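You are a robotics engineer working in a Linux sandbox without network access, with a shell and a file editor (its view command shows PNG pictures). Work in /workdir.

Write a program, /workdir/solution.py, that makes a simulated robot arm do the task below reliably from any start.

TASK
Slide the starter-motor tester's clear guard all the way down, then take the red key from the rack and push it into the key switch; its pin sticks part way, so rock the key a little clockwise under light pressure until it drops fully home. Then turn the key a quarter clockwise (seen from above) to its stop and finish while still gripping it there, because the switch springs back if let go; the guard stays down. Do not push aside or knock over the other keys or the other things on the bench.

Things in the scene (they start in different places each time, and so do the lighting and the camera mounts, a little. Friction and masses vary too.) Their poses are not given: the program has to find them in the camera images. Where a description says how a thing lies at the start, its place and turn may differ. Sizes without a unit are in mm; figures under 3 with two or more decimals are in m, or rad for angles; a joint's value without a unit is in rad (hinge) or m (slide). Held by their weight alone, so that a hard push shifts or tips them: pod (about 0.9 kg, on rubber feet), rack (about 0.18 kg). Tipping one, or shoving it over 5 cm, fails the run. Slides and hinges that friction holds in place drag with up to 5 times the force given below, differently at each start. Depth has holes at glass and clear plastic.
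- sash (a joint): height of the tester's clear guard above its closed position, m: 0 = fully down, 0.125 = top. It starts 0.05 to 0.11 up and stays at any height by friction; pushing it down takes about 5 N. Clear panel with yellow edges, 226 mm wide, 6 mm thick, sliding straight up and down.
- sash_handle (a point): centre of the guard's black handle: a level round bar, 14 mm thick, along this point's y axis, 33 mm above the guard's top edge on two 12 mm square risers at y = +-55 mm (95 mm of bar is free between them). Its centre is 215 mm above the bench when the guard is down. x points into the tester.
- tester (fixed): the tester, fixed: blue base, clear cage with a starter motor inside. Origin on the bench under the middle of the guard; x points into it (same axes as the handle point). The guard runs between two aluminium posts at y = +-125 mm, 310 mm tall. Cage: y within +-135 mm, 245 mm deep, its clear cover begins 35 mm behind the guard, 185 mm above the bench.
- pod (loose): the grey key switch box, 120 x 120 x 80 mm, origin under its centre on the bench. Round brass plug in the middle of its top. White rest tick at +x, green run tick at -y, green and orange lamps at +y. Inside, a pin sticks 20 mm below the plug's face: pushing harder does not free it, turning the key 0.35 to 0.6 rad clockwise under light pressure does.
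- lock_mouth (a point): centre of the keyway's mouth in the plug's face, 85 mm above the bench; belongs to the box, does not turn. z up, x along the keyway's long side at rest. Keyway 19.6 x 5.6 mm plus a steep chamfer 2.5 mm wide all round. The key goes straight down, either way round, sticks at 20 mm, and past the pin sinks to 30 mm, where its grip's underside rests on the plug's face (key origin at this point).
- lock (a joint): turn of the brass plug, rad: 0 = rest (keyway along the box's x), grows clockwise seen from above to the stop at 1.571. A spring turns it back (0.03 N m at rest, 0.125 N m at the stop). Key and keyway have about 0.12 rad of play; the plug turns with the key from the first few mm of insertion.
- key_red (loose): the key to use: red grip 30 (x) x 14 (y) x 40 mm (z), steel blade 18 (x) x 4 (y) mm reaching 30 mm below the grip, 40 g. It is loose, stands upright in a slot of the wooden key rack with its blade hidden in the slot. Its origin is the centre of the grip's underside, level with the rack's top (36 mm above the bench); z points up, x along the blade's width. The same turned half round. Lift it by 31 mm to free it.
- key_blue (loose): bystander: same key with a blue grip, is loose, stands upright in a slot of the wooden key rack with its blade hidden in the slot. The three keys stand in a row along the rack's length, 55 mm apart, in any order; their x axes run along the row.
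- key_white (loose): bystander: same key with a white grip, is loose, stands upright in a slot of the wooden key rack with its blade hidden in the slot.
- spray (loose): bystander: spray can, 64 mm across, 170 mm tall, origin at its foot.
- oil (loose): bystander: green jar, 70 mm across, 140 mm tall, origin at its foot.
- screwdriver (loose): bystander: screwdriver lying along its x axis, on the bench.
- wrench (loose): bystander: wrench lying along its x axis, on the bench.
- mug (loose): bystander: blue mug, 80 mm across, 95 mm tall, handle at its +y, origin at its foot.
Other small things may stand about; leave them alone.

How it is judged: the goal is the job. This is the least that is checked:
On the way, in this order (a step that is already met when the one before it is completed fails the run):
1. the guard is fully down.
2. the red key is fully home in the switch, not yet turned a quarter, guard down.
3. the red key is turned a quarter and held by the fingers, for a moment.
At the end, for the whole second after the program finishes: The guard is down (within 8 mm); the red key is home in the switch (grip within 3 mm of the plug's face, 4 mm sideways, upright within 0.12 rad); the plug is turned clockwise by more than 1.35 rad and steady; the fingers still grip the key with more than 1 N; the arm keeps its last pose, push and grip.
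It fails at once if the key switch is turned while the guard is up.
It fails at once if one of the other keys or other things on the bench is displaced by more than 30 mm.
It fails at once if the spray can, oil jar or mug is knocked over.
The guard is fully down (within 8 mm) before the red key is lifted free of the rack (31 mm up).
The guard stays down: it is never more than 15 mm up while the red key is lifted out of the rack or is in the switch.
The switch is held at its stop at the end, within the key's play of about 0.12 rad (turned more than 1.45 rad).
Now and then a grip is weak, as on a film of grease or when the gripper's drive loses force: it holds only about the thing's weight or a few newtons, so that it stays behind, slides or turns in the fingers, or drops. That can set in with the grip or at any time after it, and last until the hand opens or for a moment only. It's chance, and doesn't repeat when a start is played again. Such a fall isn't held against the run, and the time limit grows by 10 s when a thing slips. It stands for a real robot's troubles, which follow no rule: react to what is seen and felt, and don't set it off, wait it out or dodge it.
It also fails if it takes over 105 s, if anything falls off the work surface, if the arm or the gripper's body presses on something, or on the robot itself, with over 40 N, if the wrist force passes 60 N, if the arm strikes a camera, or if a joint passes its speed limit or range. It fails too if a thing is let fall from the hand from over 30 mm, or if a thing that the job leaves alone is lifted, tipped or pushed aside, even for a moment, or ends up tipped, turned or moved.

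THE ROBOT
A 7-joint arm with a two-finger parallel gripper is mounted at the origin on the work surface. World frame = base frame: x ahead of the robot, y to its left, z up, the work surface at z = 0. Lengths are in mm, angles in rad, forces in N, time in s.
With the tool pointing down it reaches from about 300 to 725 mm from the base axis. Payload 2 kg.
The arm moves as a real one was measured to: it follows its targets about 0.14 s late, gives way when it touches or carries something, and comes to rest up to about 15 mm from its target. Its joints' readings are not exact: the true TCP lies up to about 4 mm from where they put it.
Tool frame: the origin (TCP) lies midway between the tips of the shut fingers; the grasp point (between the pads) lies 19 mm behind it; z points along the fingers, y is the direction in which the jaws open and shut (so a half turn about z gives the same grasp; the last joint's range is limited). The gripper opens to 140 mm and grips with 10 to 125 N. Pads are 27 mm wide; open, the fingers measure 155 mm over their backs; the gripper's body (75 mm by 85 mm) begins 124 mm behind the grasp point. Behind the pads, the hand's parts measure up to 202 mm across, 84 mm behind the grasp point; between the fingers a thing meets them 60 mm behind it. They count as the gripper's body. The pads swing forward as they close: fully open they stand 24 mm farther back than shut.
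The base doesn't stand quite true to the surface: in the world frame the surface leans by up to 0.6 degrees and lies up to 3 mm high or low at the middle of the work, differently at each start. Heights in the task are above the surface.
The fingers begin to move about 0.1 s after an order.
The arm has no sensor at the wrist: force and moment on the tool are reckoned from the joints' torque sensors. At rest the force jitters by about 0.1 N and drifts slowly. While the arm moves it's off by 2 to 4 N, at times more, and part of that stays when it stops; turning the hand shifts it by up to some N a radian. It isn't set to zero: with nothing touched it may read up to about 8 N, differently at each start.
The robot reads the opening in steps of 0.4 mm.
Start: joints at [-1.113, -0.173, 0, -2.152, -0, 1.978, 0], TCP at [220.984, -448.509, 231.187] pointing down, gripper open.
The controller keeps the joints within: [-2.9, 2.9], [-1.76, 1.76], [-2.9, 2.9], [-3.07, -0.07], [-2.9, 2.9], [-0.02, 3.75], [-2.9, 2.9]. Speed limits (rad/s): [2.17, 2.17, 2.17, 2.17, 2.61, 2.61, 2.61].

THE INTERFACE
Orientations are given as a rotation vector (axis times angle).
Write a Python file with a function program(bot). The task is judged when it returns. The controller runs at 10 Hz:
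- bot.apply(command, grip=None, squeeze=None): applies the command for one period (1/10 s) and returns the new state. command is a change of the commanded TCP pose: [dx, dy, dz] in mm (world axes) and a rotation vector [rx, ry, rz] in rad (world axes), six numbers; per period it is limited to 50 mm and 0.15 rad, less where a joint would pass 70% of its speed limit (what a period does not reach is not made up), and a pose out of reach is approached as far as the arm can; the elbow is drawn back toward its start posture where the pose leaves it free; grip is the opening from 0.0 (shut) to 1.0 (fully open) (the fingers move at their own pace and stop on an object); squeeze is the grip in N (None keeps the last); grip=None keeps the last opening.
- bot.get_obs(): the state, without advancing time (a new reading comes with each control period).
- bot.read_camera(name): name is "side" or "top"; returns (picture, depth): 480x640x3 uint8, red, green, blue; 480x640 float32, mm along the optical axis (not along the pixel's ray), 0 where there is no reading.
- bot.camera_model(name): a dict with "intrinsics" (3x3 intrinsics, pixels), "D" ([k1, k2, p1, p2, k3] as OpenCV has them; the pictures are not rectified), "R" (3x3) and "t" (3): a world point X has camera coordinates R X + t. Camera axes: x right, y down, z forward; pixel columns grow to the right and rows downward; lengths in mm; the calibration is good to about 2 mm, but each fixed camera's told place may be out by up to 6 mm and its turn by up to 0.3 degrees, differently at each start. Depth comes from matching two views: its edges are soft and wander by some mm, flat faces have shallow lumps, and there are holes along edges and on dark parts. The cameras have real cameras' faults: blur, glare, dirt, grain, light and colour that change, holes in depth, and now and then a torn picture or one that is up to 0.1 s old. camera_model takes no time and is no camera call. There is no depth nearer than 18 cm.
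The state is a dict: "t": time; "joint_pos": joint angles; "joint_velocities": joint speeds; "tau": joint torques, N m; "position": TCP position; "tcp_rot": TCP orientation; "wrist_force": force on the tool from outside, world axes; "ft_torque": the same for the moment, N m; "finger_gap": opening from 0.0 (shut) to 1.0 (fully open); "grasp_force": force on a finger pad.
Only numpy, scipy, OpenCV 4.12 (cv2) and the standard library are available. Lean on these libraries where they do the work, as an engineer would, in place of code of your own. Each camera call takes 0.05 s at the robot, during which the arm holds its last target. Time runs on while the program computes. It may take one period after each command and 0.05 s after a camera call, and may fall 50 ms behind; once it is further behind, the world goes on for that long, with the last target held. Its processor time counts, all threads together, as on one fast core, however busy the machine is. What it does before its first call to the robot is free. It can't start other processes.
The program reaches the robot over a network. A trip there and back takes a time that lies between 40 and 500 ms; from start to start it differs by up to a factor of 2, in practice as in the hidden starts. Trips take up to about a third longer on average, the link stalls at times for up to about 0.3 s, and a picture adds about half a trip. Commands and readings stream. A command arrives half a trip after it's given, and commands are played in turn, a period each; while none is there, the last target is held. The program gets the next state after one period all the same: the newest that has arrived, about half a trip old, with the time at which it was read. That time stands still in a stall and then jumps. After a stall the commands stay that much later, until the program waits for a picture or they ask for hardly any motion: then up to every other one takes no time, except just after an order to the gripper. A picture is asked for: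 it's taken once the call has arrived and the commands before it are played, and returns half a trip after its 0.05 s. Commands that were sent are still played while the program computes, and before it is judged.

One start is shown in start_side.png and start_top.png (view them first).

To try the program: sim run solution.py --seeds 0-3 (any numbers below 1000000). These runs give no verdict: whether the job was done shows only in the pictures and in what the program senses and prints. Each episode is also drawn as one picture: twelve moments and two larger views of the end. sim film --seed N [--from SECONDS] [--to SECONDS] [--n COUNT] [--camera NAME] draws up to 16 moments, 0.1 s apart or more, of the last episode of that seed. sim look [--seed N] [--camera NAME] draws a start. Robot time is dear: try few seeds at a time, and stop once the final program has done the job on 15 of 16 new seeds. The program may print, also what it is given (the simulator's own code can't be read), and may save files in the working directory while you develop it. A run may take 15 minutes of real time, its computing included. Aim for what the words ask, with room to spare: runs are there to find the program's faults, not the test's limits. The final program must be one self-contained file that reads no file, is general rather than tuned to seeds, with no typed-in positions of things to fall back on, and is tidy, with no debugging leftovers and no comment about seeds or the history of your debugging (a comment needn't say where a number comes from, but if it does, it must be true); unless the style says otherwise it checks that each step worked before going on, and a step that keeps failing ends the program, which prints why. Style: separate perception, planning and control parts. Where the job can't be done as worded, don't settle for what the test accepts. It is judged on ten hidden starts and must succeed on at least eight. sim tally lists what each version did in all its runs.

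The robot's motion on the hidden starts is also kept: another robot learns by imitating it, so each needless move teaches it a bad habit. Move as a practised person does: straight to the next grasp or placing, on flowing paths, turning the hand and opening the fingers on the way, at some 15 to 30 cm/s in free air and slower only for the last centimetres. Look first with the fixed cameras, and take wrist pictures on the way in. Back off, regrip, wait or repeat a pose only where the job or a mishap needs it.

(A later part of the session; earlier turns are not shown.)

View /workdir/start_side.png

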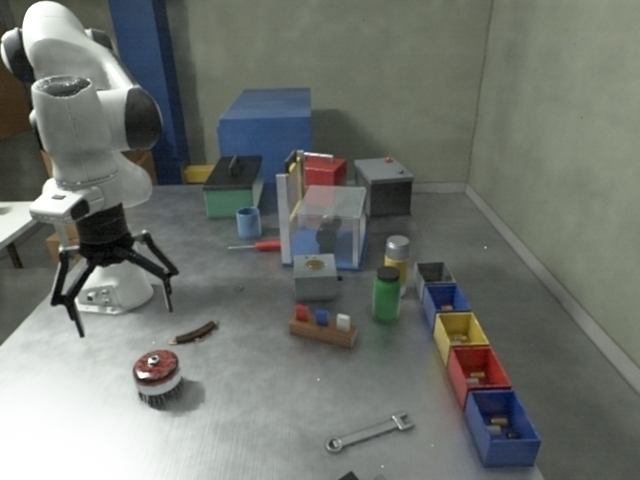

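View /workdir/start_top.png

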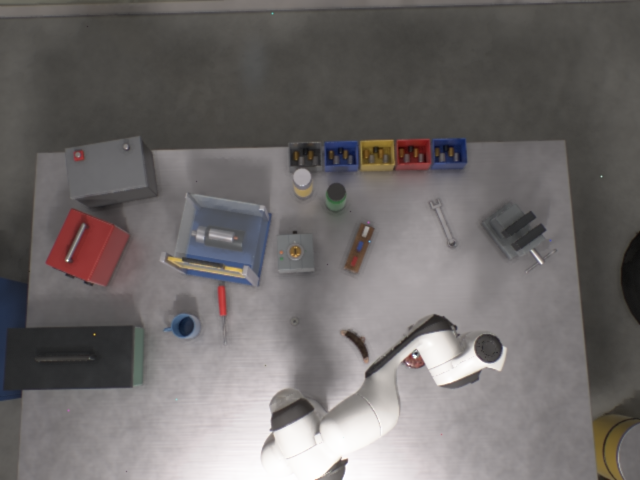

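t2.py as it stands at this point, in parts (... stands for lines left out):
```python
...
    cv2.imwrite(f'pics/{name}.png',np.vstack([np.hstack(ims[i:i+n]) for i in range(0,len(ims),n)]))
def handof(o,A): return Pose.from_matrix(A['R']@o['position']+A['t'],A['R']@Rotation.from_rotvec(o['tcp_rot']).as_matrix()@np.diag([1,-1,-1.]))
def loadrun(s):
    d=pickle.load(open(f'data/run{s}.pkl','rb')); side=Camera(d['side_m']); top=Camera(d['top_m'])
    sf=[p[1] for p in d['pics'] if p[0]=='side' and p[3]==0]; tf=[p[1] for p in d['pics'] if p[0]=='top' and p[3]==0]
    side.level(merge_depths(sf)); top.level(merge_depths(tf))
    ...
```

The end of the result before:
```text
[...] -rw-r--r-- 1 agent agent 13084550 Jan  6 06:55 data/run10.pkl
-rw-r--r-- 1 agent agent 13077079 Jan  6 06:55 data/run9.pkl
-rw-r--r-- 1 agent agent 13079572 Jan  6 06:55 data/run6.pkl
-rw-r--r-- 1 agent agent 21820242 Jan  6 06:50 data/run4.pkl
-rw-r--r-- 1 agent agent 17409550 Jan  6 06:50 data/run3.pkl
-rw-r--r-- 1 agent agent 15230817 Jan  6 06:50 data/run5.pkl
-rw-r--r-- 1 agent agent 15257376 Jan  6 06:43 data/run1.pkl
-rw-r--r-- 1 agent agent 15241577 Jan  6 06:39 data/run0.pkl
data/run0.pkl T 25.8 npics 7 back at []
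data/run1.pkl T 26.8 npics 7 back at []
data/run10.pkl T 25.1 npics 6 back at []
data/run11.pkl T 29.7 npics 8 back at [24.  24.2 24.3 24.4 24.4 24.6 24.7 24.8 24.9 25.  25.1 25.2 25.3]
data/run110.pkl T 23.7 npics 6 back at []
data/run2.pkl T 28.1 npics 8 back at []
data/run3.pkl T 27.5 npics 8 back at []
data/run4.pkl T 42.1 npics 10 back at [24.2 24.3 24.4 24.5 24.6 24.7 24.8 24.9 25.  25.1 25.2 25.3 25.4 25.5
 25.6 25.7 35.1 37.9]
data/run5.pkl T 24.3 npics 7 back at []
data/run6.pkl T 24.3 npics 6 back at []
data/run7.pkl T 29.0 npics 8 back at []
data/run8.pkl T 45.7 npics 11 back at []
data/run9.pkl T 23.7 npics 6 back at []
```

```bash
cd /workdir && python show.py 4 21 42.2 | cut -c1-170; echo; python show.py 11 22 30 | cut -c1-170
```

```bash
cd /workdir && cat > t4.py <<'E'
import pickle,sys,numpy as np,cv2
from perc import *
rows=[]
for s in sys.argv[1:]:
    d=pickle.load(open(f'data/run{s}.pkl','rb')); cam=Camera(d['side_m'])
    p=d['log'][-1][2]['position']; c=cam.project(np.array([p[0],p[1],75.])).astype(int)
    T=[]
    for n,f,o,i,A in d['pics']:
        if n=='side':
            t=cv2.resize(f[0][c[1]-45:c[1]+40,c[0]-38:c[0]+38,::-1],None,fx=3,fy=3,interpolation=cv2.INTER_CUBIC)
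            cv2.putText(t,'%s %.1f'%(s,o['t']),(3,15),0,.5,(0,255,255)); T.append(t)
    T=[T[0]]+T[3:][-6:]; T+= [0*T[0]]*(7-len(T)); rows.append(np.hstack(T))
cv2.imwrite('pics/t.png',np.vstack(rows))
E
python t4.py 4 11 2 7
```

View /workdir/pics/t.png

```text
175 21.01 aim [511.1 -59.9  96.1] -0.758 err [  0.6   0.5  14.8  18.5 -22.3  88.1] trim [-3.8 -0.5  6.0] F [-4.1  0.3 -0.5] 0.09 0.44 g 11.1 66
176 21.09 aim [511.1 -59.9  95.0] -0.783 err [  0.7   0.5  15.6  18.6 -22.1  92.4] trim [-3.8 -0.5  6.0] F [-4.3 -0.0  3.2] 0.11 0.47 g 11.1 66
177 21.20 aim [511.1 -59.9  94.5] -0.808 err [  0.7   0.6  15.3  18.6 -22.1  90.5] trim [-3.8 -0.5  6.0] F [-1.4 -1.4  1.9] 0.18 0.55 g 11.1 66
178 21.31 aim [511.1 -59.9  93.9] -0.833 err [  0.8   0.6  15.1  18.6 -22.1  88.7] trim [-3.8 -0.5  6.0] F [-2.3 -1.2  1.0] 0.19 0.56 g 11.1 66
179 21.42 aim [511.1 -59.9  93.0] -0.858 err [  0.8   0.7  14.9  18.5 -22.2  86.8] trim [-3.8 -0.5  6.0] F [-1.4 -0.2  0.7] 0.12 0.50 g 11.1 66
180 21.52 aim [511.1 -59.9  94.8] -0.913 err [  0.9   0.7  12.2  18.6 -22.1 116.9] trim [-3.8 -0.5  6.0] F [-3.0  0.8  1.2] 0.10 0.47 g 11.1 66
181 21.62 aim [511.1 -59.9  94.8] -0.998 err [  0.9   0.8  11.5  18.6 -22.1 177.0] trim [-3.8 -0.5  6.0] F [-2.4  0.6  0.7] 0.10 0.47 g 11.1 66
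182 21.71 aim [511.1 -59.9  94.8] -1.108 err [  0.9   0.8  11.1  18.6 -22.0 259.3] trim [-3.8 -0.5  6.0] F [-1.0  0.6  3.3] 0.11 0.52 g 11.1 66
183 21.82 aim [511.1 -59.9  94.8] -1.218 err [  1.0   0.9  11.1  18.5 -22.1 315.0] trim [-3.8 -0.5  6.0] F [-2.3 -0.2  1.1] 0.19 0.63 g 11.1 66
184 21.88 aim [511.1 -59.9  94.8] -1.328 err [  1.0   0.9  11.1  18.5 -22.2 377.1] trim [-3.8 -0.5  6.0] F [-3.8 -1.6  1.2] 0.32 0.74 g 11.1 66
185 22.02 aim [511.1 -59.9  94.8] -1.438 err [  1.2   1.1  11.1  18.5 -22.6 362.3] trim [-3.8 -0.5  6.0] F [-2.1  1.6  0.9] 0.16 0.50 g 11.1 66
186 22.12 aim [511.1 -59.9  94.8] -1.548 err [  1.3   1.2  11.1  18.4 -22.9 367.7] trim [-3.8 -0.5  6.0] F [-1.4  0.5 -0.6] 0.18 0.55 g 11.1 66
187 22.21 aim [511.1 -59.9  94.8] -1.658 err [  1.4   1.2  11.1  18.4 -23.2 379.0] trim [-3.8 -0.5  6.0] F [-0.6  0.5 -0.5] 0.18 0.54 g 11.1 66
188 22.32 aim [511.1 -59.9  94.8] -1.768 err [  1.6   1.3  11.1  18.3 -23.6 371.0] trim [-3.8 -0.5  6.0] F [-2.2  2.2  0.5] 0.21 0.53 g 11.1 66
189 22.42 aim [511.1 -59.9  94.8] -1.856 err [  1.8   1.3  11.1  18.3 -24.0 348.9] trim [-3.8 -0.5  6.0] F [-3.0  0.6 -0.0] 0.35 0.68 g 11.1 66
190 22.50 aim [511.1 -59.9  94.8] -1.913 err [  1.9   1.3  11.1  18.2 -24.3 314.3] trim [-3.8 -0.5  6.0] F [-3.0  1.2 -0.5] 0.35 0.68 g 11.1 66
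191 22.60 aim [511.1 -59.9  94.8] -1.949 err [  2.0   1.3  11.1  18.2 -24.7 244.4] trim [-3.8 -0.5  6.0] F [-2.7  1.6 -0.2] 0.34 0.61 g 11.1 66
192 22.68 aim [511.1 -59.9  94.8] -1.973 err [  2.1   1.3  11.1  18.1 -25.0 197.3] trim [-3.8 -0.5  6.0] F [-1.6  1.8 -0.4] 0.28 0.53 g 11.1 66
193 22.79 aim [511.1 -59.9  94.8] -1.989 err [  2.2   1.2  11.1  18.1 -25.3 127.9] trim [-3.8 -0.5  6.0] F [-2.6  3.4 -0.8] 0.32 0.62 g 11.1 66
194 22.91 aim [511.1 -59.9  94.8] -1.989 err [  2.3   1.2  11.1  18.0 -25.5  71.7] trim [-3.8 -0.5  6.0] F [-0.6  2.9 -0.5] 0.26 0.56 g 11.1 66
195 23.01 aim [511.1 -59.9  94.8] -1.989 err [  2.4   1.2  11.1  18.0 -25.6  39.9] trim [-3.8 -0.5  6.0] F [-2.3  3.8  0.2] 0.34 0.68 g 11.1 66
196 23.12 aim [511.1 -59.9  94.8] -1.989 err [  2.4   1.1  11.1  18.0 -25.7  20.0] trim [-3.8 -0.5  6.0] F [-3.0  2.9  1.0] 0.47 0.81 g 11.1 66
197 23.22 aim [511.1 -59.9  94.8] -1.989 err [  2.4   1.1  11.1  18.0 -25.6  14.1] trim [-3.8 -0.5  6.0] F [-3.2  2.6  2.0] 0.52 0.86 g 11.1 66
198 23.30 aim [511.1 -59.9  94.8] -1.989 err [  2.4   1.1  11.1  18.0 -25.7  12.4] trim [-3.8 -0.5  6.0] F [-3.9  2.4  2.1] 0.57 0.93 g 11.1 66
199 23.42 aim [511.1 -59.9  94.8] -1.989 err [  2.4   1.1  11.1  18.0 -25.7  11.7] trim [-3.8 -0.5  6.0] F [-4.0  2.2  1.9] 0.57 0.94 g 11.1 66
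200 23.52 aim [511.1 -59.9  94.8] -1.989 err [  2.4   1.1  11.1  18.0 -25.7  11.6] trim [-3.8 -0.5  6.0] F [-3.7  2.2  1.9] 0.57 0.95 g 11.1 66
PIC
201 24.17 aim [511.1 -59.9  99.8] -1.879 err [  2.4   1.1   6.1  18.0 -25.7 -98.5] trim [-3.8 -0.5  6.0] F [-4.0  2.1  1.9] 0.57 0.96 g 11.1 66
202 24.27 aim [511.1 -59.9 104.8] -1.769 err [   2.4    1.1    1.1   18.0  -25.7 -208.5] trim [-3.8 -0.5  6.0] F [-3.9  2.0  1.9] 0.56 0.72 g 11.1 66
203 24.38 aim [511.1 -59.9 105.9] -1.659 err [   2.4    1.3   -0.0   17.8  -25.6 -298.8] trim [-3.8 -0.5  6.0] F [-4.6  3.4  0.5] 0.42 -0.00 g 11.1 66
204 24.48 aim [511.1 -59.9 105.9] -1.549 err [   2.4    1.2    0.0   17.8  -25.6 -349.1] trim [-3.8 -0.5  6.0] F [-3.3  1.4 -1.5] 0.31 -0.18 g 11.1 66
205 24.57 aim [511.1 -59.9 105.9] -1.439 err [   2.3    1.2   -0.0   17.8  -25.4 -369.6] trim [-3.8 -0.5  6.0] F [-5.0  2.0  1.1] 0.35 -0.04 g 11.1 66
206 24.67 aim [511.1 -59.9 105.9] -1.329 err [   2.2    1.2    0.0   17.9  -25.0 -386.2] trim [-3.8 -0.5  6.0] F [-4.1  3.1  0.5] 0.26 -0.12 g 11.1 66
207 24.78 aim [511.1 -59.9 105.9] -1.219 err [   2.0    1.2   -0.0   18.0  -24.5 -371.6] trim [-3.8 -0.5  6.0] F [-3.6  0.9 -0.6] 0.23 -0.10 g 11.1 66
208 24.87 aim [511.1 -59.9 105.8] -1.109 err [   1.9    1.2   -0.0   18.0  -24.1 -391.1] trim [-3.8 -0.5  6.0] F [-4.5  2.5  0.2] 0.20 -0.15 g 11.1 66
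209 24.98 aim [511.1 -59.9 105.8] -0.999 err [   1.7    1.1   -0.0   18.1  -23.7 -373.6] trim [-3.8 -0.5  6.0] F [-3.7  1.4  0.5] 0.17 -0.18 g 11.1 66
210 25.08 aim [511.1 -59.9 105.8] -0.889 err [   1.6    1.1   -0.0   18.1  -23.3 -374.1] trim [-3.8 -0.5  6.0] F [-3.2 -0.7 -2.0] 0.21 -0.12 g 11.1 66
211 25.17 aim [511.1 -59.9 105.7] -0.779 err [   1.5    1.0   -0.0   18.1  -23.0 -392.7] trim [-3.8 -0.5  6.0] F [-2.6 -1.1 -0.3] 0.19 -0.14 g 11.1 66
212 25.28 aim [511.1 -59.9 105.7] -0.669 err [   1.3    0.9   -0.0   18.2  -22.6 -374.8] trim [-3.8 -0.5  6.0] F [-3.6 -0.9 -2.0] 0.19 -0.14 g 11.1 66
213 25.38 aim [511.1 -59.9 105.7] -0.559 err [   1.2    0.9   -0.0   18.2  -22.3 -375.1] trim [-3.8 -0.5  6.0] F [-3.4 -1.1 -0.5] 0.18 -0.18 g 11.1 65
214 25.48 aim [511.1 -59.9 105.6] -0.449 err [   1.1    0.8   -0.0   18.3  -22.0 -385.1] trim [-3.8 -0.5  6.0] F [-2.3 -1.4 -2.3] 0.13 -0.23 g 11.1 65
215 25.57 aim [511.1 -59.9 105.6] -0.339 err [   1.0    0.7   -0.0   18.3  -21.8 -408.6] trim [-3.8 -0.5  6.0] F [-2.3 -0.5 -1.2] 0.07 -0.29 g 11.1 65
216 25.68 aim [511.1 -59.9 105.6] -0.258 err [   0.8    0.4   -0.0   18.3  -21.3 -365.1] trim [-3.8 -0.5  6.0] F [-0.1 -0.1  0.3] -0.11 -0.42 g 11.1 65
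217 25.78 aim [511.1 -59.9 105.6] -0.258 err [   0.7    0.3   -0.1   18.4  -21.1 -262.5] trim [-3.8 -0.5  6.0] F [-2.1 -0.6 -0.2] -0.35 -0.72 g 11.1 66
218 25.88 aim [511.1 -59.9 105.6] -0.258 err [   0.6    0.2   -0.1   18.4  -20.7 -170.8] trim [-3.8 -0.5  6.0] F [-1.8 -1.6  1.3] -0.26 -0.55 g 11.1 66
219 25.96 aim [511.1 -59.9 105.6] -0.258 err [   0.5    0.1   -0.1   18.4  -20.6 -103.8] trim [-3.8 -0.5  6.0] F [-1.0 -1.1  0.4] -0.25 -0.44 g 11.1 66
220 26.08 aim [511.1 -59.9 105.6] -0.258 err [  0.5   0.1  -0.1  18.4 -20.6 -61.9] trim [-3.8 -0.5  6.0] F [-0.7 -1.0  0.7] -0.31 -0.63 g 11.1 66
221 26.18 aim [511.1 -59.9 105.6] -0.258 err [  0.5   0.1  -0.1  18.4 -20.6 -51.1] trim [-3.8 -0.5  6.0] F [ 0.3 -2.0  0.1] -0.25 -0.61 g 11.1 66
222 26.28 aim [511.1 -59.9 105.6] -0.258 err [  0.5   0.1  -0.1  18.4 -20.6 -47.0] trim [-3.8 -0.5  6.0] F [-0.0 -2.1 -0.7] -0.25 -0.62 g 11.1 66
223 26.38 aim [511.1 -59.9 105.6] -0.258 err [  0.5   0.2  -0.1  18.4 -20.6 -45.6] trim [-3.8 -0.5  6.0] F [-0.8 -1.9 -1.2] -0.29 -0.67 g 11.1 66
224 26.48 aim [511.1 -59.9 105.6] -0.258 err [ -0.1   0.6  -0.3  18.7 -18.6 -37.9] trim [-3.8 -0.5  6.0] F [-2.5 -1.8 -2.2] 0.07 -0.30 g 29.4 0
225 26.57 aim [511.9 -59.1 105.6] -0.258 err [ -1.1   0.4  -0.4  18.8 -18.1 -32.9] trim [-3.7 -0.7  6.0] F [-1.5 -2.0 -0.9] 0.08 -0.28 g 30.2 0
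226 26.65 aim [511.9 -59.1 105.6] -0.258 err [ -1.1   0.6  -0.4  18.8 -18.0 -31.3] trim [-3.7 -0.7  6.0] F [-2.3 -1.7 -1.1] 0.07 -0.32 g 30.2 0
227 26.74 aim [511.9 -59.1 105.6] -0.258 err [ -1.1   0.7  -0.4  18.8 -17.9 -30.2] trim [-3.7 -0.7  6.0] F [-3.0 -1.1 -0.7] 0.01 -0.39 g 30.2 0
228 26.88 aim [511.9 -59.1 105.6] -0.258 err [ -1.1   0.9  -0.4  18.8 -17.9 -27.2] trim [-3.7 -0.7  6.0] F [-3.1 -0.3 -0.9] -0.04 -0.42 g 30.2 0
229 26.98 aim [511.9 -59.1 105.6] -0.258 err [ -1.0   1.0  -0.4  18.8 -17.9 -26.1] trim [-3.7 -0.7  6.0] F [-3.1 -0.8 -1.1] -0.02 -0.42 g 26.0 0
230 27.05 aim [511.9 -59.1 105.6] -0.258 err [ -1.0   1.1  -0.4  18.8 -17.9 -25.7] trim [-3.7 -0.7  6.0] F [-3.1 -0.4 -0.9] -0.03 -0.44 g 18.0 0
231 27.18 aim [511.9 -59.1 105.6] -0.258 err [ -1.2   0.2  -0.1  17.7 -17.4 -25.9] trim [-3.7 -0.7  6.0] F [-0.9  0.3  0.2] -0.18 -0.37 g 11.5 58
232 27.27 aim [511.9 -59.1 102.1] -0.338 err [ -1.2   0.3   3.4  17.7 -17.4  54.4] trim [-3.7 -0.7  6.0] F [-0.5 -1.0  0.6] -0.19 -0.36 g 11.5 58
233 27.38 aim [511.9 -59.1  98.6] -0.418 err [ -1.2   0.3   6.9  17.7 -17.4 134.4] trim [-3.7 -0.7  6.0] F [-0.5 -0.8  0.8] -0.20 -0.36 g 11.5 58
234 27.48 aim [511.9 -59.1  95.1] -0.498 err [ -1.2   0.3  10.4  17.7 -17.4 209.7] trim [-3.7 -0.7  6.0] F [-1.2 -0.9 -0.6] -0.07 0.46 g 11.5 58
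235 27.58 aim [511.9 -59.1  91.6] -0.558 err [ -1.2   0.4  13.9  17.7 -17.4 225.2] trim [-3.7 -0.7  6.0] F [-1.5 -0.8 -0.6] 0.05 0.46 g 11.5 58
236 27.68 aim [511.9 -59.1  89.5] -0.583 err [ -1.2   0.5  16.0  17.7 -17.4 187.3] trim [-3.7 -0.7  6.0] F [ 0.4 -1.5  0.5] 0.18 0.58 g 11.5 58
237 27.77 aim [511.9 -59.1  89.4] -0.608 err [ -1.0   0.7  15.9  17.7 -17.6 155.1] trim [-3.7 -0.7  6.0] F [-2.7 -0.7  0.6] 0.14 0.46 g 11.5 58
238 27.87 aim [511.9 -59.1  89.3] -0.633 err [ -1.0   0.8  15.3  17.6 -18.0 120.6] trim [-3.7 -0.7  6.0] F [-2.3 -0.4  1.7] 0.12 0.39 g 11.5 58
239 27.98 aim [511.9 -59.1  88.7] -0.658 err [ -0.8   0.9  15.4  17.5 -18.6 103.0] trim [-3.7 -0.7  6.0] F [-4.3 -1.6  5.2] 0.23 0.56 g 11.5 58
240 28.07 aim [511.9 -59.1  88.6] -0.683 err [ -0.8   0.9  15.5  17.5 -18.6  97.9] trim [-3.7 -0.7  6.0] F [-4.4 -0.7  3.9] 0.20 0.53 g 11.5 58
241 28.18 aim [511.9 -59.1  88.6] -0.708 err [ -0.7   1.0  15.5  17.5 -18.7  93.8] trim [-3.7 -0.7  6.0] F [-2.6 -1.5  4.1] 0.26 0.61 g 11.5 58
242 28.28 aim [511.9 -59.1  88.6] -0.733 err [ -0.7   1.0  15.5  17.5 -18.8  93.3] trim [-3.7 -0.7  6.0] F [-2.1 -0.5  4.2] 0.19 0.57 g 11.5 58
243 28.32 aim [511.9 -59.1  88.6] -0.758 err [ -0.7   1.1  15.5  17.5 -18.9 109.9] trim [-3.7 -0.7  6.0] F [-2.6 -1.5  5.4] 0.25 0.61 g 11.5 58
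244 28.48 aim [511.9 -59.1  88.6] -0.783 err [ -0.6   1.1  15.5  17.5 -19.0  95.2] trim [-3.7 -0.7  6.0] F [-2.1 -1.2  3.2] 0.24 0.62 g 11.5 58
245 28.58 aim [511.9 -59.1  88.6] -0.808 err [ -0.6   1.2  15.6  17.5 -19.1  95.1] trim [-3.7 -0.7  6.0] F [-4.1 -1.2  5.3] 0.26 0.64 g 11.5 58
246 28.68 aim [511.9 -59.1  88.6] -0.833 err [ -0.5   1.2  15.6  17.5 -19.2  98.6] trim [-3.7 -0.7  6.0] F [-3.0 -0.3  3.7] 0.21 0.57 g 11.5 58
247 28.78 aim [511.9 -59.1  88.6] -0.858 err [ -0.5   1.2  15.6  17.4 -19.4  97.2] trim [-3.7 -0.7  6.0] F [-2.9  1.0  2.8] 0.15 0.51 g 11.5 58
248 28.86 aim [511.9 -59.1  88.6] -0.883 err [ -0.4   1.3  15.6  17.4 -19.4 103.7] trim [-3.7 -0.7  6.0] F [-4.1 -1.1  2.7] 0.27 0.65 g 11.5 58
249 28.98 aim [511.9 -59.1  88.6] -0.908 err [ -0.4   1.3  15.6  17.4 -19.6  99.8] trim [-3.7 -0.7  6.0] F [-4.9  1.5  3.4] 0.13 0.49 g 11.5 58
250 29.07 aim [511.9 -59.1  88.6] -0.933 err [ -0.3   1.3  15.6  17.4 -19.7 102.0] trim [-3.7 -0.7  6.0] F [-1.9  3.3  2.4] -0.00 0.37 g 11.5 58
251 29.18 aim [511.9 -59.1  88.6] -0.958 err [ -0.3   1.4  15.6  17.4 -19.9 100.0] trim [-3.7 -0.7  6.0] F [-3.6  0.3  2.9] 0.20 0.58 g 11.5 58
252 29.27 aim [511.9 -59.1  88.6] -0.978 err [ -0.2   1.4  15.6  17.3 -20.0  95.1] trim [-3.7 -0.7  6.0] F [-2.8 -0.1  1.1] 0.22 0.58 g 11.5 58
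253 29.36 aim [511.9 -59.1  88.6] -0.938 err [ -0.2   1.4  15.6  17.3 -20.1  34.4] trim [-3.7 -0.7  6.0] F [-4.2 -0.1  2.9] 0.24 0.63 g 11.5 58
254 29.47 aim [511.9 -59.1  88.6] -0.898 err [ -0.2   1.5  15.6  17.3 -20.3 -32.3] trim [-3.7 -0.7  6.0] F [-4.6  1.2  2.1] 0.18 0.54 g 11.5 58
255 29.58 aim [511.9 -59.1  88.6] -0.858 err [ -0.1   1.5  15.6  17.3 -20.4 -90.4] trim [-3.7 -0.7  6.0] F [-5.1 -0.8  2.4] 0.31 0.49 g 11.5 58
256 29.68 aim [511.9 -59.1  88.6] -0.818 err [  -0.1    1.6   15.6   17.3  -20.4 -128.5] trim [-3.7 -0.7  6.0] F [-5.4 -2.4  1.8] 0.31 -0.17 g 11.5 58
257 29.77 aim [511.9 -59.1  88.6] -0.778 err [  -0.1    1.6   15.6   17.3  -20.4 -151.0] trim [-3.7 -0.7  6.0] F [-4.8 -0.9  2.6] 0.20 -0.21 g 11.5 58
258 29.88 aim [511.9 -59.1  88.6] -0.738 err [  -0.1    1.5   15.6   17.3  -20.4 -156.5] trim [-3.7 -0.7  6.0] F [-3.6 -3.8  5.1] 0.32 -0.07 g 11.5 58
259 29.97 aim [511.9 -59.1  88.6] -0.698 err [  -0.2    1.5   15.6   17.3  -20.4 -165.9] trim [-3.7 -0.7  6.0] F [-3.9 -1.9  3.8] 0.22 -0.17 g 11.5 58
260 30.08 aim [511.9 -59.1  88.6] -0.658 err [  -0.2    1.4   15.6   17.3  -20.3 -160.9] trim [-3.7 -0.7  6.0] F [-4.9  0.5  5.8] 0.07 -0.32 g 11.5 58
261 30.16 aim [511.9 -59.1  88.6] -0.618 err [  -0.2    1.4   15.6   17.3  -20.3 -171.3] trim [-3.7 -0.7  6.0] F [-5.7 -0.4  5.4] 0.13 -0.28 g 11.5 58
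262 30.24 aim [511.9 -59.1  88.6] -0.578 err [  -0.2    1.3   15.5   17.3  -20.3 -178.3] trim [-3.7 -0.7  6.0] F [-4.0 -1.1  6.3] 0.17 -0.25 g 11.5 58
263 30.35 aim [511.9 -59.1  88.6] -0.538 err [  -0.2    1.3   15.5   17.3  -20.3 -175.3] trim [-3.7 -0.7  6.0] F [-5.7 -0.3  6.0] 0.10 -0.30 g 11.5 59
264 30.45 aim [511.9 -59.1  88.6] -0.498 err [  -0.3    1.2   15.5   17.3  -20.1 -175.5] trim [-3.7 -0.7  6.0] F [-5.2  0.3  6.2] 0.03 -0.35 g 11.5 59
265 30.57 aim [511.9 -59.1  88.6] -0.458 err [  -0.4    1.1   15.5   17.3  -19.9 -165.7] trim [-3.7 -0.7  6.0] F [-6.3 -0.0  7.7] 0.05 -0.37 g 11.5 59
266 30.67 aim [511.9 -59.1  88.6] -0.418 err [  -0.4    1.1   15.5   17.3  -19.8 -169.2] trim [-3.7 -0.7  6.0] F [-4.6  0.5  6.6] -0.00 -0.39 g 11.5 59
267 30.77 aim [511.9 -59.1  88.6] -0.408 err [  -0.4    1.0   15.5   17.4  -19.7 -139.4] trim [-3.7 -0.7  6.0] F [-6.0 -1.4  8.0] 0.10 -0.28 g 11.5 59
268 30.88 aim [511.9 -59.1  88.6] -0.488 err [ -0.5   0.9  15.5  17.4 -19.6 -12.9] trim [-3.7 -0.7  6.0] F [-6.0 -2.5  6.6] 0.15 -0.25 g 11.5 59
269 30.98 aim [511.9 -59.1  88.6] -0.558 err [ -0.5   0.9  15.5  17.4 -19.5  90.8] trim [-3.7 -0.7  6.0] F [-7.8 -2.5  8.0] 0.16 -0.20 g 11.5 59
270 31.07 aim [511.9 -59.1  88.6] -0.583 err [ -0.6   0.8  15.5  17.4 -19.5 131.1] trim [-3.7 -0.7  6.0] F [-6.4 -1.8  7.0] 0.14 0.20 g 11.5 59
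271 31.18 aim [511.9 -59.1  88.6] -0.608 err [ -0.6   0.7  15.5  17.4 -19.5 133.8] trim [-3.7 -0.7  6.0] F [-5.2 -0.7  8.2] 0.21 0.64 g 11.5 59
272 31.28 aim [511.9 -59.1  88.6] -0.633 err [ -0.6   0.8  15.5  17.4 -19.5 113.1] trim [-3.7 -0.7  6.0] F [-4.6 -0.9  7.7] 0.20 0.52 g 11.5 59
273 31.35 aim [511.9 -59.1  88.6] -0.658 err [ -0.6   0.8  15.5  17.4 -19.5 113.6] trim [-3.7 -0.7  6.0] F [-5.0 -0.3  8.0] 0.19 0.51 g 11.5 59
274 31.48 aim [511.9 -59.1  88.6] -0.683 err [ -0.6   0.9  15.5  17.4 -19.5 101.4] trim [-3.7 -0.7  6.0] F [-5.4 -0.8  7.2] 0.24 0.58 g 11.5 59
275 31.58 aim [511.9 -59.1  88.6] -0.708 err [ -0.5   1.0  15.5  17.4 -19.5  97.8] trim [-3.7 -0.7  6.0] F [-4.7 -1.1  7.6] 0.23 0.60 g 11.5 59
276 31.68 aim [511.9 -59.1  88.6] -0.733 err [ -0.5   1.0  15.5  17.4 -19.5  97.3] trim [-3.7 -0.7  6.0] F [-3.2 -0.5  6.0] 0.22 0.59 g 11.5 58
277 31.77 aim [511.9 -59.1  88.6] -0.758 err [ -0.5   1.0  15.5  17.4 -19.5  99.3] trim [-3.7 -0.7  6.0] F [-4.3 -0.6  6.1] 0.24 0.58 g 11.5 58
< truncated lines 105-165 >
...17.3 -20.9] trim [-2.6 -1.2  6.0] F [-0.8 -1.9 -1.9] 0.10 -0.29 g 30.2 0
337 38.99 aim [512.2 -58.8 104.4] -0.258 err [ -1.6   0.6  -0.0  17.3 -17.3 -20.6] trim [-2.6 -1.2  6.0] F [-1.1 -1.9 -2.5] 0.09 -0.30 g 30.2 0
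338 39.07 aim [512.2 -58.8 104.4] -0.258 err [ -1.6   0.6  -0.0  17.3 -17.3 -20.4] trim [-2.6 -1.2  6.0] F [-0.7 -1.7 -2.2] 0.08 -0.32 g 30.2 0
339 39.17 aim [512.2 -58.8 104.4] -0.258 err [ -1.6   0.6  -0.0  17.3 -17.3 -18.7] trim [-2.6 -1.2  6.0] F [-0.8 -1.1 -1.6] 0.05 -0.34 g 30.2 0
340 39.26 aim [512.2 -58.8 104.4] -0.258 err [ -1.6   0.6   0.0  17.2 -17.3 -17.9] trim [-2.6 -1.2  6.0] F [-1.1 -1.6 -1.5] 0.08 -0.32 g 26.0 0
341 39.39 aim [512.2 -58.8 104.4] -0.258 err [ -1.6   0.6  -0.0  17.3 -17.3 -17.4] trim [-2.6 -1.2  6.0] F [-1.2 -1.5 -1.5] 0.06 -0.33 g 18.0 0
342 39.49 aim [512.2 -58.8 104.4] -0.258 err [ -1.5   0.4   0.3  17.2 -17.3 -17.6] trim [-2.6 -1.2  6.0] F [-1.4 -0.8 -2.8] -0.17 -0.37 g 11.5 59
343 39.58 aim [512.2 -58.8 102.4] -0.313 err [ -1.5   0.4   2.3  17.2 -17.3  37.4] trim [-2.6 -1.2  6.0] F [-1.3 -0.8 -2.5] -0.17 -0.38 g 11.5 59
344 39.69 aim [512.2 -58.8 100.4] -0.398 err [ -1.5   0.4   4.3  17.2 -17.3 122.4] trim [-2.6 -1.2  6.0] F [-1.4 -0.7 -2.2] -0.16 -0.41 g 11.5 59
345 39.79 aim [512.2 -58.8  98.4] -0.508 err [ -1.5   0.4   6.3  17.2 -17.3 231.7] trim [-2.6 -1.2  6.0] F [-1.5 -0.5 -2.3] -0.15 0.35 g 11.5 59
346 39.88 aim [512.2 -58.8  96.4] -0.618 err [ -1.5   0.4   8.3  17.2 -17.3 323.3] trim [-2.6 -1.2  6.0] F [-1.9 -0.6 -2.6] -0.02 0.47 g 11.5 58
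347 39.98 aim [512.2 -58.8  95.0] -0.728 err [ -1.5   0.5   9.7  17.2 -17.3 371.9] trim [-2.6 -1.2  6.0] F [-2.0 -0.5 -1.6] 0.17 0.61 g 11.5 58
348 40.09 aim [512.2 -58.8  95.0] -0.838 err [ -1.5   0.8   9.7  17.3 -17.2 387.5] trim [-2.6 -1.2  6.0] F [-1.4 -1.6 -2.5] 0.25 0.62 g 11.5 58
349 40.19 aim [512.2 -58.8  95.0] -0.948 err [ -1.3   1.0   9.7  17.2 -17.5 396.4] trim [-2.6 -1.2  6.0] F [-0.5 -0.9  0.1] 0.21 0.58 g 11.5 58
350 40.19 aim [512.2 -58.8  95.0] -1.058 err [ -1.3   1.0   9.7  17.2 -17.5 506.4] trim [-2.6 -1.2  6.0] F [-0.5 -0.9  0.1] 0.21 0.58 g 11.5 58
351 40.37 aim [512.2 -58.8  95.0] -1.168 err [ -1.0   1.4   9.7  17.1 -18.4 428.8] trim [-2.6 -1.2  6.0] F [-1.9  0.5 -1.0] 0.19 0.54 g 11.5 58
352 40.46 aim [512.2 -58.8  95.0] -1.278 err [ -0.8   1.6   9.7  17.0 -18.9 439.0] trim [-2.6 -1.2  6.0] F [-2.4 -0.9 -1.5] 0.30 0.63 g 11.5 58
353 40.58 aim [512.2 -58.8  95.0] -1.388 err [ -0.5   1.7   9.7  16.9 -19.6 421.4] trim [-2.6 -1.2  6.0] F [-1.4  0.1  1.1] 0.27 0.59 g 11.5 58
354 40.68 aim [512.2 -58.8  95.0] -1.498 err [ -0.2   1.9   9.7  16.8 -20.3 412.7] trim [-2.6 -1.2  6.0] F [-2.5  1.3  1.3] 0.26 0.57 g 11.5 58
355 40.79 aim [512.2 -58.8  95.0] -1.608 err [  0.1   2.0   9.7  16.8 -21.1 404.0] trim [-2.6 -1.2  6.0] F [-2.2  0.7 -0.1] 0.30 0.64 g 11.5 58
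356 40.87 aim [512.2 -58.8  95.0] -1.718 err [  0.3   2.0   9.7  16.7 -21.6 431.8] trim [-2.6 -1.2  6.0] F [-2.4  1.5 -1.0] 0.30 0.62 g 11.5 58
357 40.99 aim [512.2 -58.8  95.0] -1.823 err [  0.7   2.0   9.7  16.6 -22.6 399.5] trim [-2.6 -1.2  6.0] F [-3.6  2.6  0.1] 0.35 0.67 g 11.5 58
358 41.08 aim [512.2 -58.8  95.0] -1.891 err [  0.9   2.0   9.8  16.5 -23.2 367.1] trim [-2.6 -1.2  6.0] F [-2.7  2.1 -1.9] 0.35 0.68 g 11.5 58
359 41.19 aim [512.2 -58.8  95.0] -1.936 err [  1.2   2.0   9.8  16.4 -24.0 293.2] trim [-2.6 -1.2  6.0] F [-1.6  0.6 -0.7] 0.35 0.69 g 11.5 58
360 41.29 aim [512.2 -58.8  95.0] -1.964 err [  1.3   1.9   9.8  16.3 -24.4 223.6] trim [-2.6 -1.2  6.0] F [-4.4  2.3 -0.8] 0.55 0.84 g 11.1 58
361 41.38 aim [512.2 -58.8  95.0] -1.983 err [  1.3   1.5   9.8  16.3 -24.4 176.3] trim [-2.6 -1.2  6.0] F [-4.4  1.6  0.6] 0.57 0.83 g 11.1 58
362 41.49 aim [512.2 -58.8  95.0] -1.989 err [  1.2   1.1   9.8  16.3 -24.4 115.0] trim [-2.6 -1.2  6.0] F [-2.4  2.4  0.2] 0.48 0.78 g 11.1 58
363 41.58 aim [512.2 -58.8  95.0] -1.989 err [  1.2   0.9   9.8  16.3 -24.4  81.8] trim [-2.6 -1.2  6.0] F [-4.3  1.6  2.1] 0.61 0.93 g 11.1 58
364 41.69 aim [512.2 -58.8  95.0] -1.989 err [  1.2   0.7   9.8  16.3 -24.4  51.2] trim [-2.6 -1.2  6.0] F [-4.4  1.8  1.0] 0.61 0.94 g 11.1 58
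365 41.78 aim [512.2 -58.8  95.0] -1.989 err [  1.2   0.6   9.8  16.3 -24.4  38.7] trim [-2.6 -1.2  6.0] F [-2.7  1.7  0.8] 0.53 0.87 g 11.1 58
366 41.88 aim [512.2 -58.8  95.0] -1.989 err [  1.2   0.6   9.8  16.3 -24.4  33.3] trim [-2.6 -1.2  6.0] F [-3.1  1.8  0.5] 0.56 0.92 g 11.1 58
367 41.96 aim [512.2 -58.8  95.0] -1.989 err [  1.2   0.6   9.8  16.3 -24.4  31.2] trim [-2.6 -1.2  6.0] F [-4.1  1.7  1.4] 0.59 0.98 g 11.1 58
368 42.08 aim [512.2 -58.8  95.0] -1.989 err [  1.2   0.6   9.8  16.3 -24.4  30.0] trim [-2.6 -1.2  6.0] F [-4.6  2.3  1.8] 0.64 1.01 g 11.1 58

181 22.07 aim [430.4 -54.1  92.9] -0.696 err [  2.2   1.5  17.8  21.9 -17.7 155.8] trim [1.7 0.5 0.6] F [-3.5  0.7  6.4] 0.11 0.35 g 11.5 60
182 22.19 aim [430.4 -54.1  92.7] -0.721 err [  2.2   1.5  17.3  21.6 -18.7 125.2] trim [1.7 0.5 0.6] F [-2.0  1.2  0.1] 0.08 0.42 g 11.5 59
183 22.27 aim [430.4 -54.1  92.0] -0.746 err [  1.9   1.6  15.1  21.4 -19.3 122.6] trim [1.7 0.5 0.6] F [-3.4  4.0  1.3] 0.12 0.47 g 11.5 60
184 22.38 aim [430.4 -54.1  89.1] -0.771 err [  1.7   1.8  13.7  21.5 -17.8 116.2] trim [1.7 0.5 0.6] F [-2.2  1.7  1.4] 0.01 0.36 g 11.5 60
185 22.49 aim [430.4 -54.1  87.3] -0.826 err [  1.8   1.9  14.2  21.7 -17.0 143.1] trim [1.7 0.5 0.6] F [-4.3  2.7  7.9] 0.12 0.46 g 11.5 60
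186 22.59 aim [430.4 -54.1  87.3] -0.911 err [  1.8   1.9  14.2  21.7 -17.0 203.6] trim [1.7 0.5 0.6] F [-5.0  2.6  7.9] 0.11 0.44 g 11.5 60
187 22.67 aim [430.4 -54.1  87.3] -1.021 err [  1.8   1.9  14.2  21.7 -17.0 295.5] trim [1.7 0.5 0.6] F [-4.1  2.4  7.9] 0.11 0.47 g 11.5 60
188 22.79 aim [430.4 -54.1  87.3] -1.131 err [  1.9   1.9  14.2  21.7 -17.0 372.1] trim [1.7 0.5 0.6] F [-3.2  2.7  7.9] 0.18 0.58 g 11.5 60
189 22.89 aim [430.4 -54.1  87.3] -1.241 err [  1.9   2.0  14.2  21.6 -17.2 437.4] trim [1.7 0.5 0.6] F [-4.4 -0.1  7.5] 0.06 0.46 g 11.5 60
190 22.98 aim [430.4 -54.1  87.3] -1.351 err [  2.0   2.1  14.2  21.6 -17.3 484.9] trim [1.7 0.5 0.6] F [-5.8  1.1  6.4] 0.09 0.51 g 11.5 60
191 23.09 aim [430.4 -54.1  87.3] -1.461 err [  2.0   2.2  14.2  21.4 -17.4 495.9] trim [1.7 0.5 0.6] F [-2.8 -0.2  6.1] 0.16 0.49 g 11.5 60
192 23.15 aim [430.4 -54.1  87.3] -1.571 err [  2.1   2.2  14.2  21.0 -17.5 546.9] trim [1.7 0.5 0.6] F [-5.3 -0.1  7.4] 0.04 0.40 g 11.5 60
193 23.29 aim [430.4 -54.1  87.3] -1.681 err [  2.4   2.3  13.0  18.9 -18.5 506.9] trim [1.7 0.5 0.6] F [-5.2  0.8  3.2] 0.05 0.36 g 14.9 4
194 23.39 aim [430.4 -54.1  87.3] -1.681 err [  2.4   2.2  12.5  17.5 -18.0 399.1] trim [1.7 0.5 0.6] F [-4.5  1.9  4.9] 0.08 0.40 g 14.9 4
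PIC
195 24.04 aim [430.4 -54.1  92.3] -1.571 err [  2.4   2.2   7.3  12.9 -17.4 -97.0] trim [1.7 0.5 0.6] F [-6.2  1.6  6.2] -0.09 0.28 g 14.9 4
196 24.17 aim [430.4 -54.1  97.3] -1.461 err [   2.4    2.2    2.3   12.9  -17.4 -208.7] trim [1.7 0.5 0.6] F [-6.0  2.0  6.1] -0.06 0.32 g 14.9 4
197 24.27 aim [430.4 -54.1  99.6] -1.351 err [   2.4    2.2    0.0   12.9  -17.4 -319.1] trim [1.7 0.5 0.6] F [-5.9  2.3  6.0] -0.07 0.10 g 14.9 4
198 24.38 aim [430.4 -54.1  99.6] -1.241 err [   2.4    2.2    0.0   12.9  -17.4 -405.1] trim [1.7 0.5 0.6] F [-5.2  2.2  4.7] -0.11 -0.67 g 14.9 3
199 24.45 aim [430.4 -54.1  99.6] -1.131 err [   2.4    2.2   -0.0   12.9  -17.4 -462.4] trim [1.7 0.5 0.6] F [-7.1  2.6  4.9] -0.22 -0.65 g 14.9 3
200 24.57 aim [430.4 -54.1  99.6] -1.021 err [   2.4    2.0    0.0   13.0  -17.5 -490.3] trim [1.7 0.5 0.6] F [-3.5  2.6  2.3] -0.04 -0.50 g 14.9 3
201 24.67 aim [430.4 -54.1  99.6] -0.911 err [   2.4    2.1    0.1   14.0  -17.7 -514.7] trim [1.7 0.5 0.6] F [-5.0  3.2  3.3] -0.06 -0.46 g 14.9 3
202 24.76 aim [430.4 -54.1  99.7] -0.801 err [   2.4    2.1    0.1   16.1  -18.0 -533.9] trim [1.7 0.5 0.6] F [-3.9  2.4 -0.3] -0.01 -0.38 g 14.9 2
203 24.87 aim [430.4 -54.1  99.8] -0.691 err [   2.3    2.0    0.1   18.2  -18.1 -530.1] trim [1.7 0.5 0.6] F [-3.4  1.9 -2.0] -0.02 -0.36 g 14.9 2
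204 24.95 aim [430.4 -54.1  99.8] -0.581 err [   2.2    2.0    0.1   18.8  -18.0 -550.2] trim [1.7 0.5 0.6] F [-4.0  2.5 -3.1] -0.00 -0.35 g 14.9 2
205 25.07 aim [430.4 -54.1  99.9] -0.471 err [   2.2    1.9    0.1   18.9  -17.9 -533.0] trim [1.7 0.5 0.6] F [-3.3  1.3 -1.4] -0.02 -0.34 g 14.9 2
206 25.17 aim [430.4 -54.1 100.0] -0.361 err [   2.2    1.9    0.0   18.9  -17.9 -533.6] trim [1.7 0.5 0.6] F [-1.9  0.1 -3.1] -0.02 -0.35 g 14.9 1
207 25.26 aim [430.4 -54.1 100.0] -0.296 err [   2.2    1.9    0.0   18.9  -17.9 -498.1] trim [1.7 0.5 0.6] F [-1.5  1.4 -1.9] 0.05 -0.29 g 14.9 1
208 25.33 aim [430.4 -54.1 100.0] -0.296 err [   2.2    2.1    0.0   19.4  -17.9 -416.0] trim [1.7 0.5 0.6] F [-2.0  0.2 -2.6] -0.03 -0.37 g 14.9 0
209 25.41 aim [430.4 -54.1 100.0] -0.296 err [   2.2    2.2    0.0   19.4  -17.9 -334.2] trim [1.7 0.5 0.6] F [-1.9  0.8 -0.1] -0.05 -0.39 g 14.9 2
210 25.57 aim [430.4 -54.1 100.1] -0.296 err [   1.9    1.9   -0.1   20.0  -17.3 -173.4] trim [1.7 0.5 0.6] F [-1.2  2.0  0.9] -0.10 -0.40 g 14.9 6
211 25.66 aim [430.4 -54.1 100.0] -0.296 err [   1.9    1.9   -0.0   20.6  -17.4 -102.2] trim [1.7 0.5 0.6] F [0.0 2.2 2.7] -0.12 -0.32 g 14.9 8
212 25.76 aim [430.4 -54.1 100.0] -0.296 err [  1.9   1.9  -0.0  20.5 -17.3 -65.9] trim [1.7 0.5 0.6] F [-1.8  2.0  2.0] -0.18 -0.49 g 14.9 8
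213 25.85 aim [430.4 -54.1 100.0] -0.296 err [  1.9   1.9  -0.0  19.8 -17.2 -52.8] trim [1.7 0.5 0.6] F [-0.8  1.1  1.6] -0.24 -0.59 g 14.9 8
214 25.95 aim [430.4 -54.1 100.0] -0.296 err [  1.9   2.0  -0.0  19.4 -17.1 -47.3] trim [1.7 0.5 0.6] F [0.1 1.6 2.4] -0.21 -0.59 g 14.9 8
215 26.06 aim [430.4 -54.1 100.0] -0.296 err [  1.9   2.0  -0.0  19.4 -17.1 -45.1] trim [1.7 0.5 0.6] F [-1.0  0.5  2.6] -0.26 -0.67 g 14.9 8
216 26.16 aim [430.4 -54.1 100.0] -0.296 err [  1.9   2.0  -0.0  19.4 -17.1 -44.3] trim [1.7 0.5 0.6] F [-1.3  0.7  2.8] -0.26 -0.65 g 14.9 8
217 26.25 aim [430.4 -54.1 100.0] -0.296 err [  1.9   2.0  -0.0  19.3 -17.1 -39.6] trim [1.7 0.5 0.6] F [-2.3  0.2 -1.8] 0.01 -0.39 g 28.3 0
218 26.36 aim [432.2 -52.3 100.0] -0.296 err [  0.1   0.1  -0.0  19.3 -17.1 -34.4] trim [ 0.7 -0.5  0.6] F [-2.6  0.3 -2.1] 0.02 -0.38 g 30.2 0
219 26.46 aim [432.2 -52.3 100.0] -0.296 err [  0.1   0.1  -0.0  19.3 -17.1 -32.6] trim [ 0.7 -0.5  0.6] F [-1.8  0.7 -2.1] 0.02 -0.34 g 30.2 0
220 26.54 aim [432.2 -52.3 100.0] -0.296 err [  0.1   0.1  -0.0  19.3 -17.1 -32.0] trim [ 0.7 -0.5  0.6] F [-2.1  0.8 -2.6] 0.05 -0.36 g 30.2 0
221 26.64 aim [432.2 -52.3 100.0] -0.296 err [  0.1   0.1  -0.0  19.3 -17.1 -31.5] trim [ 0.7 -0.5  0.6] F [-2.0  0.8 -2.6] 0.03 -0.36 g 30.2 0
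222 26.76 aim [432.2 -52.3 100.0] -0.296 err [  0.1   0.1  -0.0  19.3 -17.1 -29.3] trim [ 0.7 -0.5  0.6] F [-1.5  1.2 -3.0] 0.05 -0.32 g 30.2 0
223 26.85 aim [432.2 -52.3 100.0] -0.296 err [  0.1   0.1  -0.0  19.3 -17.1 -28.2] trim [ 0.7 -0.5  0.6] F [-1.4  1.2 -2.4] 0.07 -0.33 g 26.0 0
224 26.94 aim [432.2 -52.3 100.0] -0.296 err [  0.1   0.2  -0.0  19.3 -17.1 -27.7] trim [ 0.7 -0.5  0.6] F [-0.8  1.8 -1.4] 0.02 -0.35 g 18.3 1
225 27.07 aim [432.2 -52.3 100.0] -0.296 err [  0.6   0.2   0.3  18.5 -17.7 -26.5] trim [ 0.7 -0.5  0.6] F [-1.7  1.4 -0.2] -0.01 -0.27 g 11.8 57
226 27.17 aim [432.2 -52.3 100.0] -0.296 err [  0.6   0.2   0.3  18.5 -17.7 -26.4] trim [ 0.7 -0.5  0.6] F [-2.2  1.4  0.5] -0.06 -0.30 g 11.8 58
227 27.27 aim [432.2 -52.3 100.0] -0.296 err [  0.6   0.2   0.3  18.5 -17.7 -26.4] trim [ 0.7 -0.5  0.6] F [-1.9  1.3  0.7] -0.05 -0.29 g 11.8 58
228 27.33 aim [432.2 -52.3  97.0] -0.351 err [  0.6   0.2   3.3  18.5 -17.7  28.6] trim [ 0.7 -0.5  0.6] F [-2.0  1.5  0.7] -0.06 -0.29 g 11.8 58
229 27.41 aim [432.2 -52.3  94.0] -0.436 err [  0.6   0.2   6.3  18.5 -17.7 113.6] trim [ 0.7 -0.5  0.6] F [-1.9  1.5  0.7] -0.05 -0.29 g 11.8 58
230 27.57 aim [432.2 -52.3  91.0] -0.546 err [  0.6   0.2   9.3  18.5 -17.7 223.6] trim [ 0.7 -0.5  0.6] F [-1.9  1.3  0.5] -0.07 -0.29 g 11.8 58
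231 27.65 aim [432.2 -52.3  88.0] -0.656 err [  0.6   0.2  12.3  18.5 -17.7 333.6] trim [ 0.7 -0.5  0.6] F [-1.9  1.2  0.6] -0.07 0.26 g 11.8 58
232 27.77 aim [432.2 -52.3  85.9] -0.766 err [  0.6   0.2  14.4  18.5 -17.7 422.0] trim [ 0.7 -0.5  0.6] F [-2.5  2.2 -1.3] 0.10 0.56 g 11.8 57
233 27.87 aim [432.2 -52.3  85.9] -0.876 err [  0.6   0.3  14.2  18.3 -17.7 474.2] trim [ 0.7 -0.5  0.6] F [-0.4  0.6 -0.2] 0.16 0.61 g 11.8 58
234 27.97 aim [432.2 -52.3  85.9] -0.986 err [  0.7   0.4  14.0  17.5 -17.6 498.4] trim [ 0.7 -0.5  0.6] F [-3.5  0.9  4.1] 0.18 0.55 g 11.8 59
235 28.07 aim [432.2 -52.3  85.9] -1.096 err [  0.8   0.4  13.9  15.7 -17.6 509.0] trim [ 0.7 -0.5  0.6] F [-4.1  2.0  6.6] 0.21 0.56 g 11.8 59
236 28.09 aim [432.2 -52.3  85.9] -1.206 err [  0.8   0.4  13.9  15.2 -17.5 593.1] trim [ 0.7 -0.5  0.6] F [-2.7  1.0  5.4] 0.18 0.52 g 11.8 59
237 28.27 aim [432.2 -52.3  85.9] -1.316 err [  0.9   0.4  13.9  11.4 -17.3 517.0] trim [ 0.7 -0.5  0.6] F [-4.0  0.1  7.0] 0.06 0.41 g 11.8 59
238 28.34 aim [432.2 -52.3  85.9] -1.426 err [  1.0   0.4  13.9   9.9 -17.1 546.1] trim [ 0.7 -0.5  0.6] F [-3.7  3.0  5.8] 0.20 0.51 g 11.8 59
239 28.47 aim [432.2 -52.3  85.9] -1.536 err [  1.0   0.5  13.9   7.4 -17.0 520.7] trim [ 0.7 -0.5  0.6] F [-5.5  2.6  6.0] 0.08 0.40 g 11.8 59
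240 28.56 aim [432.2 -52.3  85.9] -1.646 err [  1.0   0.5  13.8   5.7 -16.8 531.3] trim [ 0.7 -0.5  0.6] F [-4.7  3.9  4.8] 0.15 0.46 g 11.8 59
241 28.66 aim [432.2 -52.3  85.9] -1.756 err [  1.1   0.5  13.8   4.0 -16.7 532.7] trim [ 0.7 -0.5  0.6] F [-5.8  3.7  7.0] 0.07 0.39 g 11.8 59
242 28.77 aim [432.2 -52.3  85.9] -1.866 err [  1.1   0.5  13.8   3.1 -16.7 515.2] trim [ 0.7 -0.5  0.6] F [-5.9  2.3  8.6] 0.02 0.34 g 11.8 59
243 28.88 aim [432.2 -52.3  85.9] -1.940 err [  1.1   0.4  13.8   2.9 -16.7 480.5] trim [ 0.7 -0.5  0.6] F [-6.3  1.1  8.1] -0.04 0.29 g 11.8 59
244 28.97 aim [432.2 -52.3  85.9] -1.989 err [  1.1   0.4  13.7   2.8 -16.7 428.6] trim [ 0.7 -0.5  0.6] F [-7.8  1.0 10.6] -0.13 0.21 g 11.8 59
245 29.04 aim [432.2 -52.3  85.9] -2.021 err [  1.2   0.4  13.7   2.7 -16.7 378.0] trim [ 0.7 -0.5  0.6] F [-6.8  3.0  8.8] -0.01 0.31 g 11.8 59
246 29.16 aim [432.2 -52.3  85.9] -2.037 err [  1.2   0.3  13.7   2.0 -16.7 271.6] trim [ 0.7 -0.5  0.6] F [-9.7  4.7 12.3] 0.24 0.45 g 11.8 60
247 29.22 aim [432.2 -52.3  85.9] -2.037 err [  1.9   0.2  13.8   1.0 -18.6 222.3] trim [ 0.7 -0.5  0.6] F [-3.9  2.5  4.2] 0.19 0.55 g 11.8 59
248 29.37 aim [432.2 -52.3  85.9] -2.037 err [  3.2  -0.4  13.8  -0.2 -22.1 119.0] trim [ 0.7 -0.5  0.6] F [-5.6  1.8  4.9] 0.13 0.40 g 11.8 59
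249 29.46 aim [432.2 -52.3  85.9] -2.037 err [  3.6  -0.7  13.8  -0.2 -23.2  78.5] trim [ 0.7 -0.5  0.6] F [-4.5  3.4  5.9] 0.15 0.46 g 11.8 59
250 29.57 aim [432.2 -52.3  85.9] -2.037 err [  3.8  -0.8  13.8  -0.3 -23.8  49.7] trim [ 0.7 -0.5  0.6] F [-4.6  2.8  5.5] 0.14 0.47 g 11.8 59
251 29.67 aim [432.2 -52.3  85.9] -2.037 err [  3.9  -0.8  13.8  -0.4 -24.0  38.6] trim [ 0.7 -0.5  0.6] F [-5.7  2.1  5.4] 0.08 0.46 g 11.8 59
```

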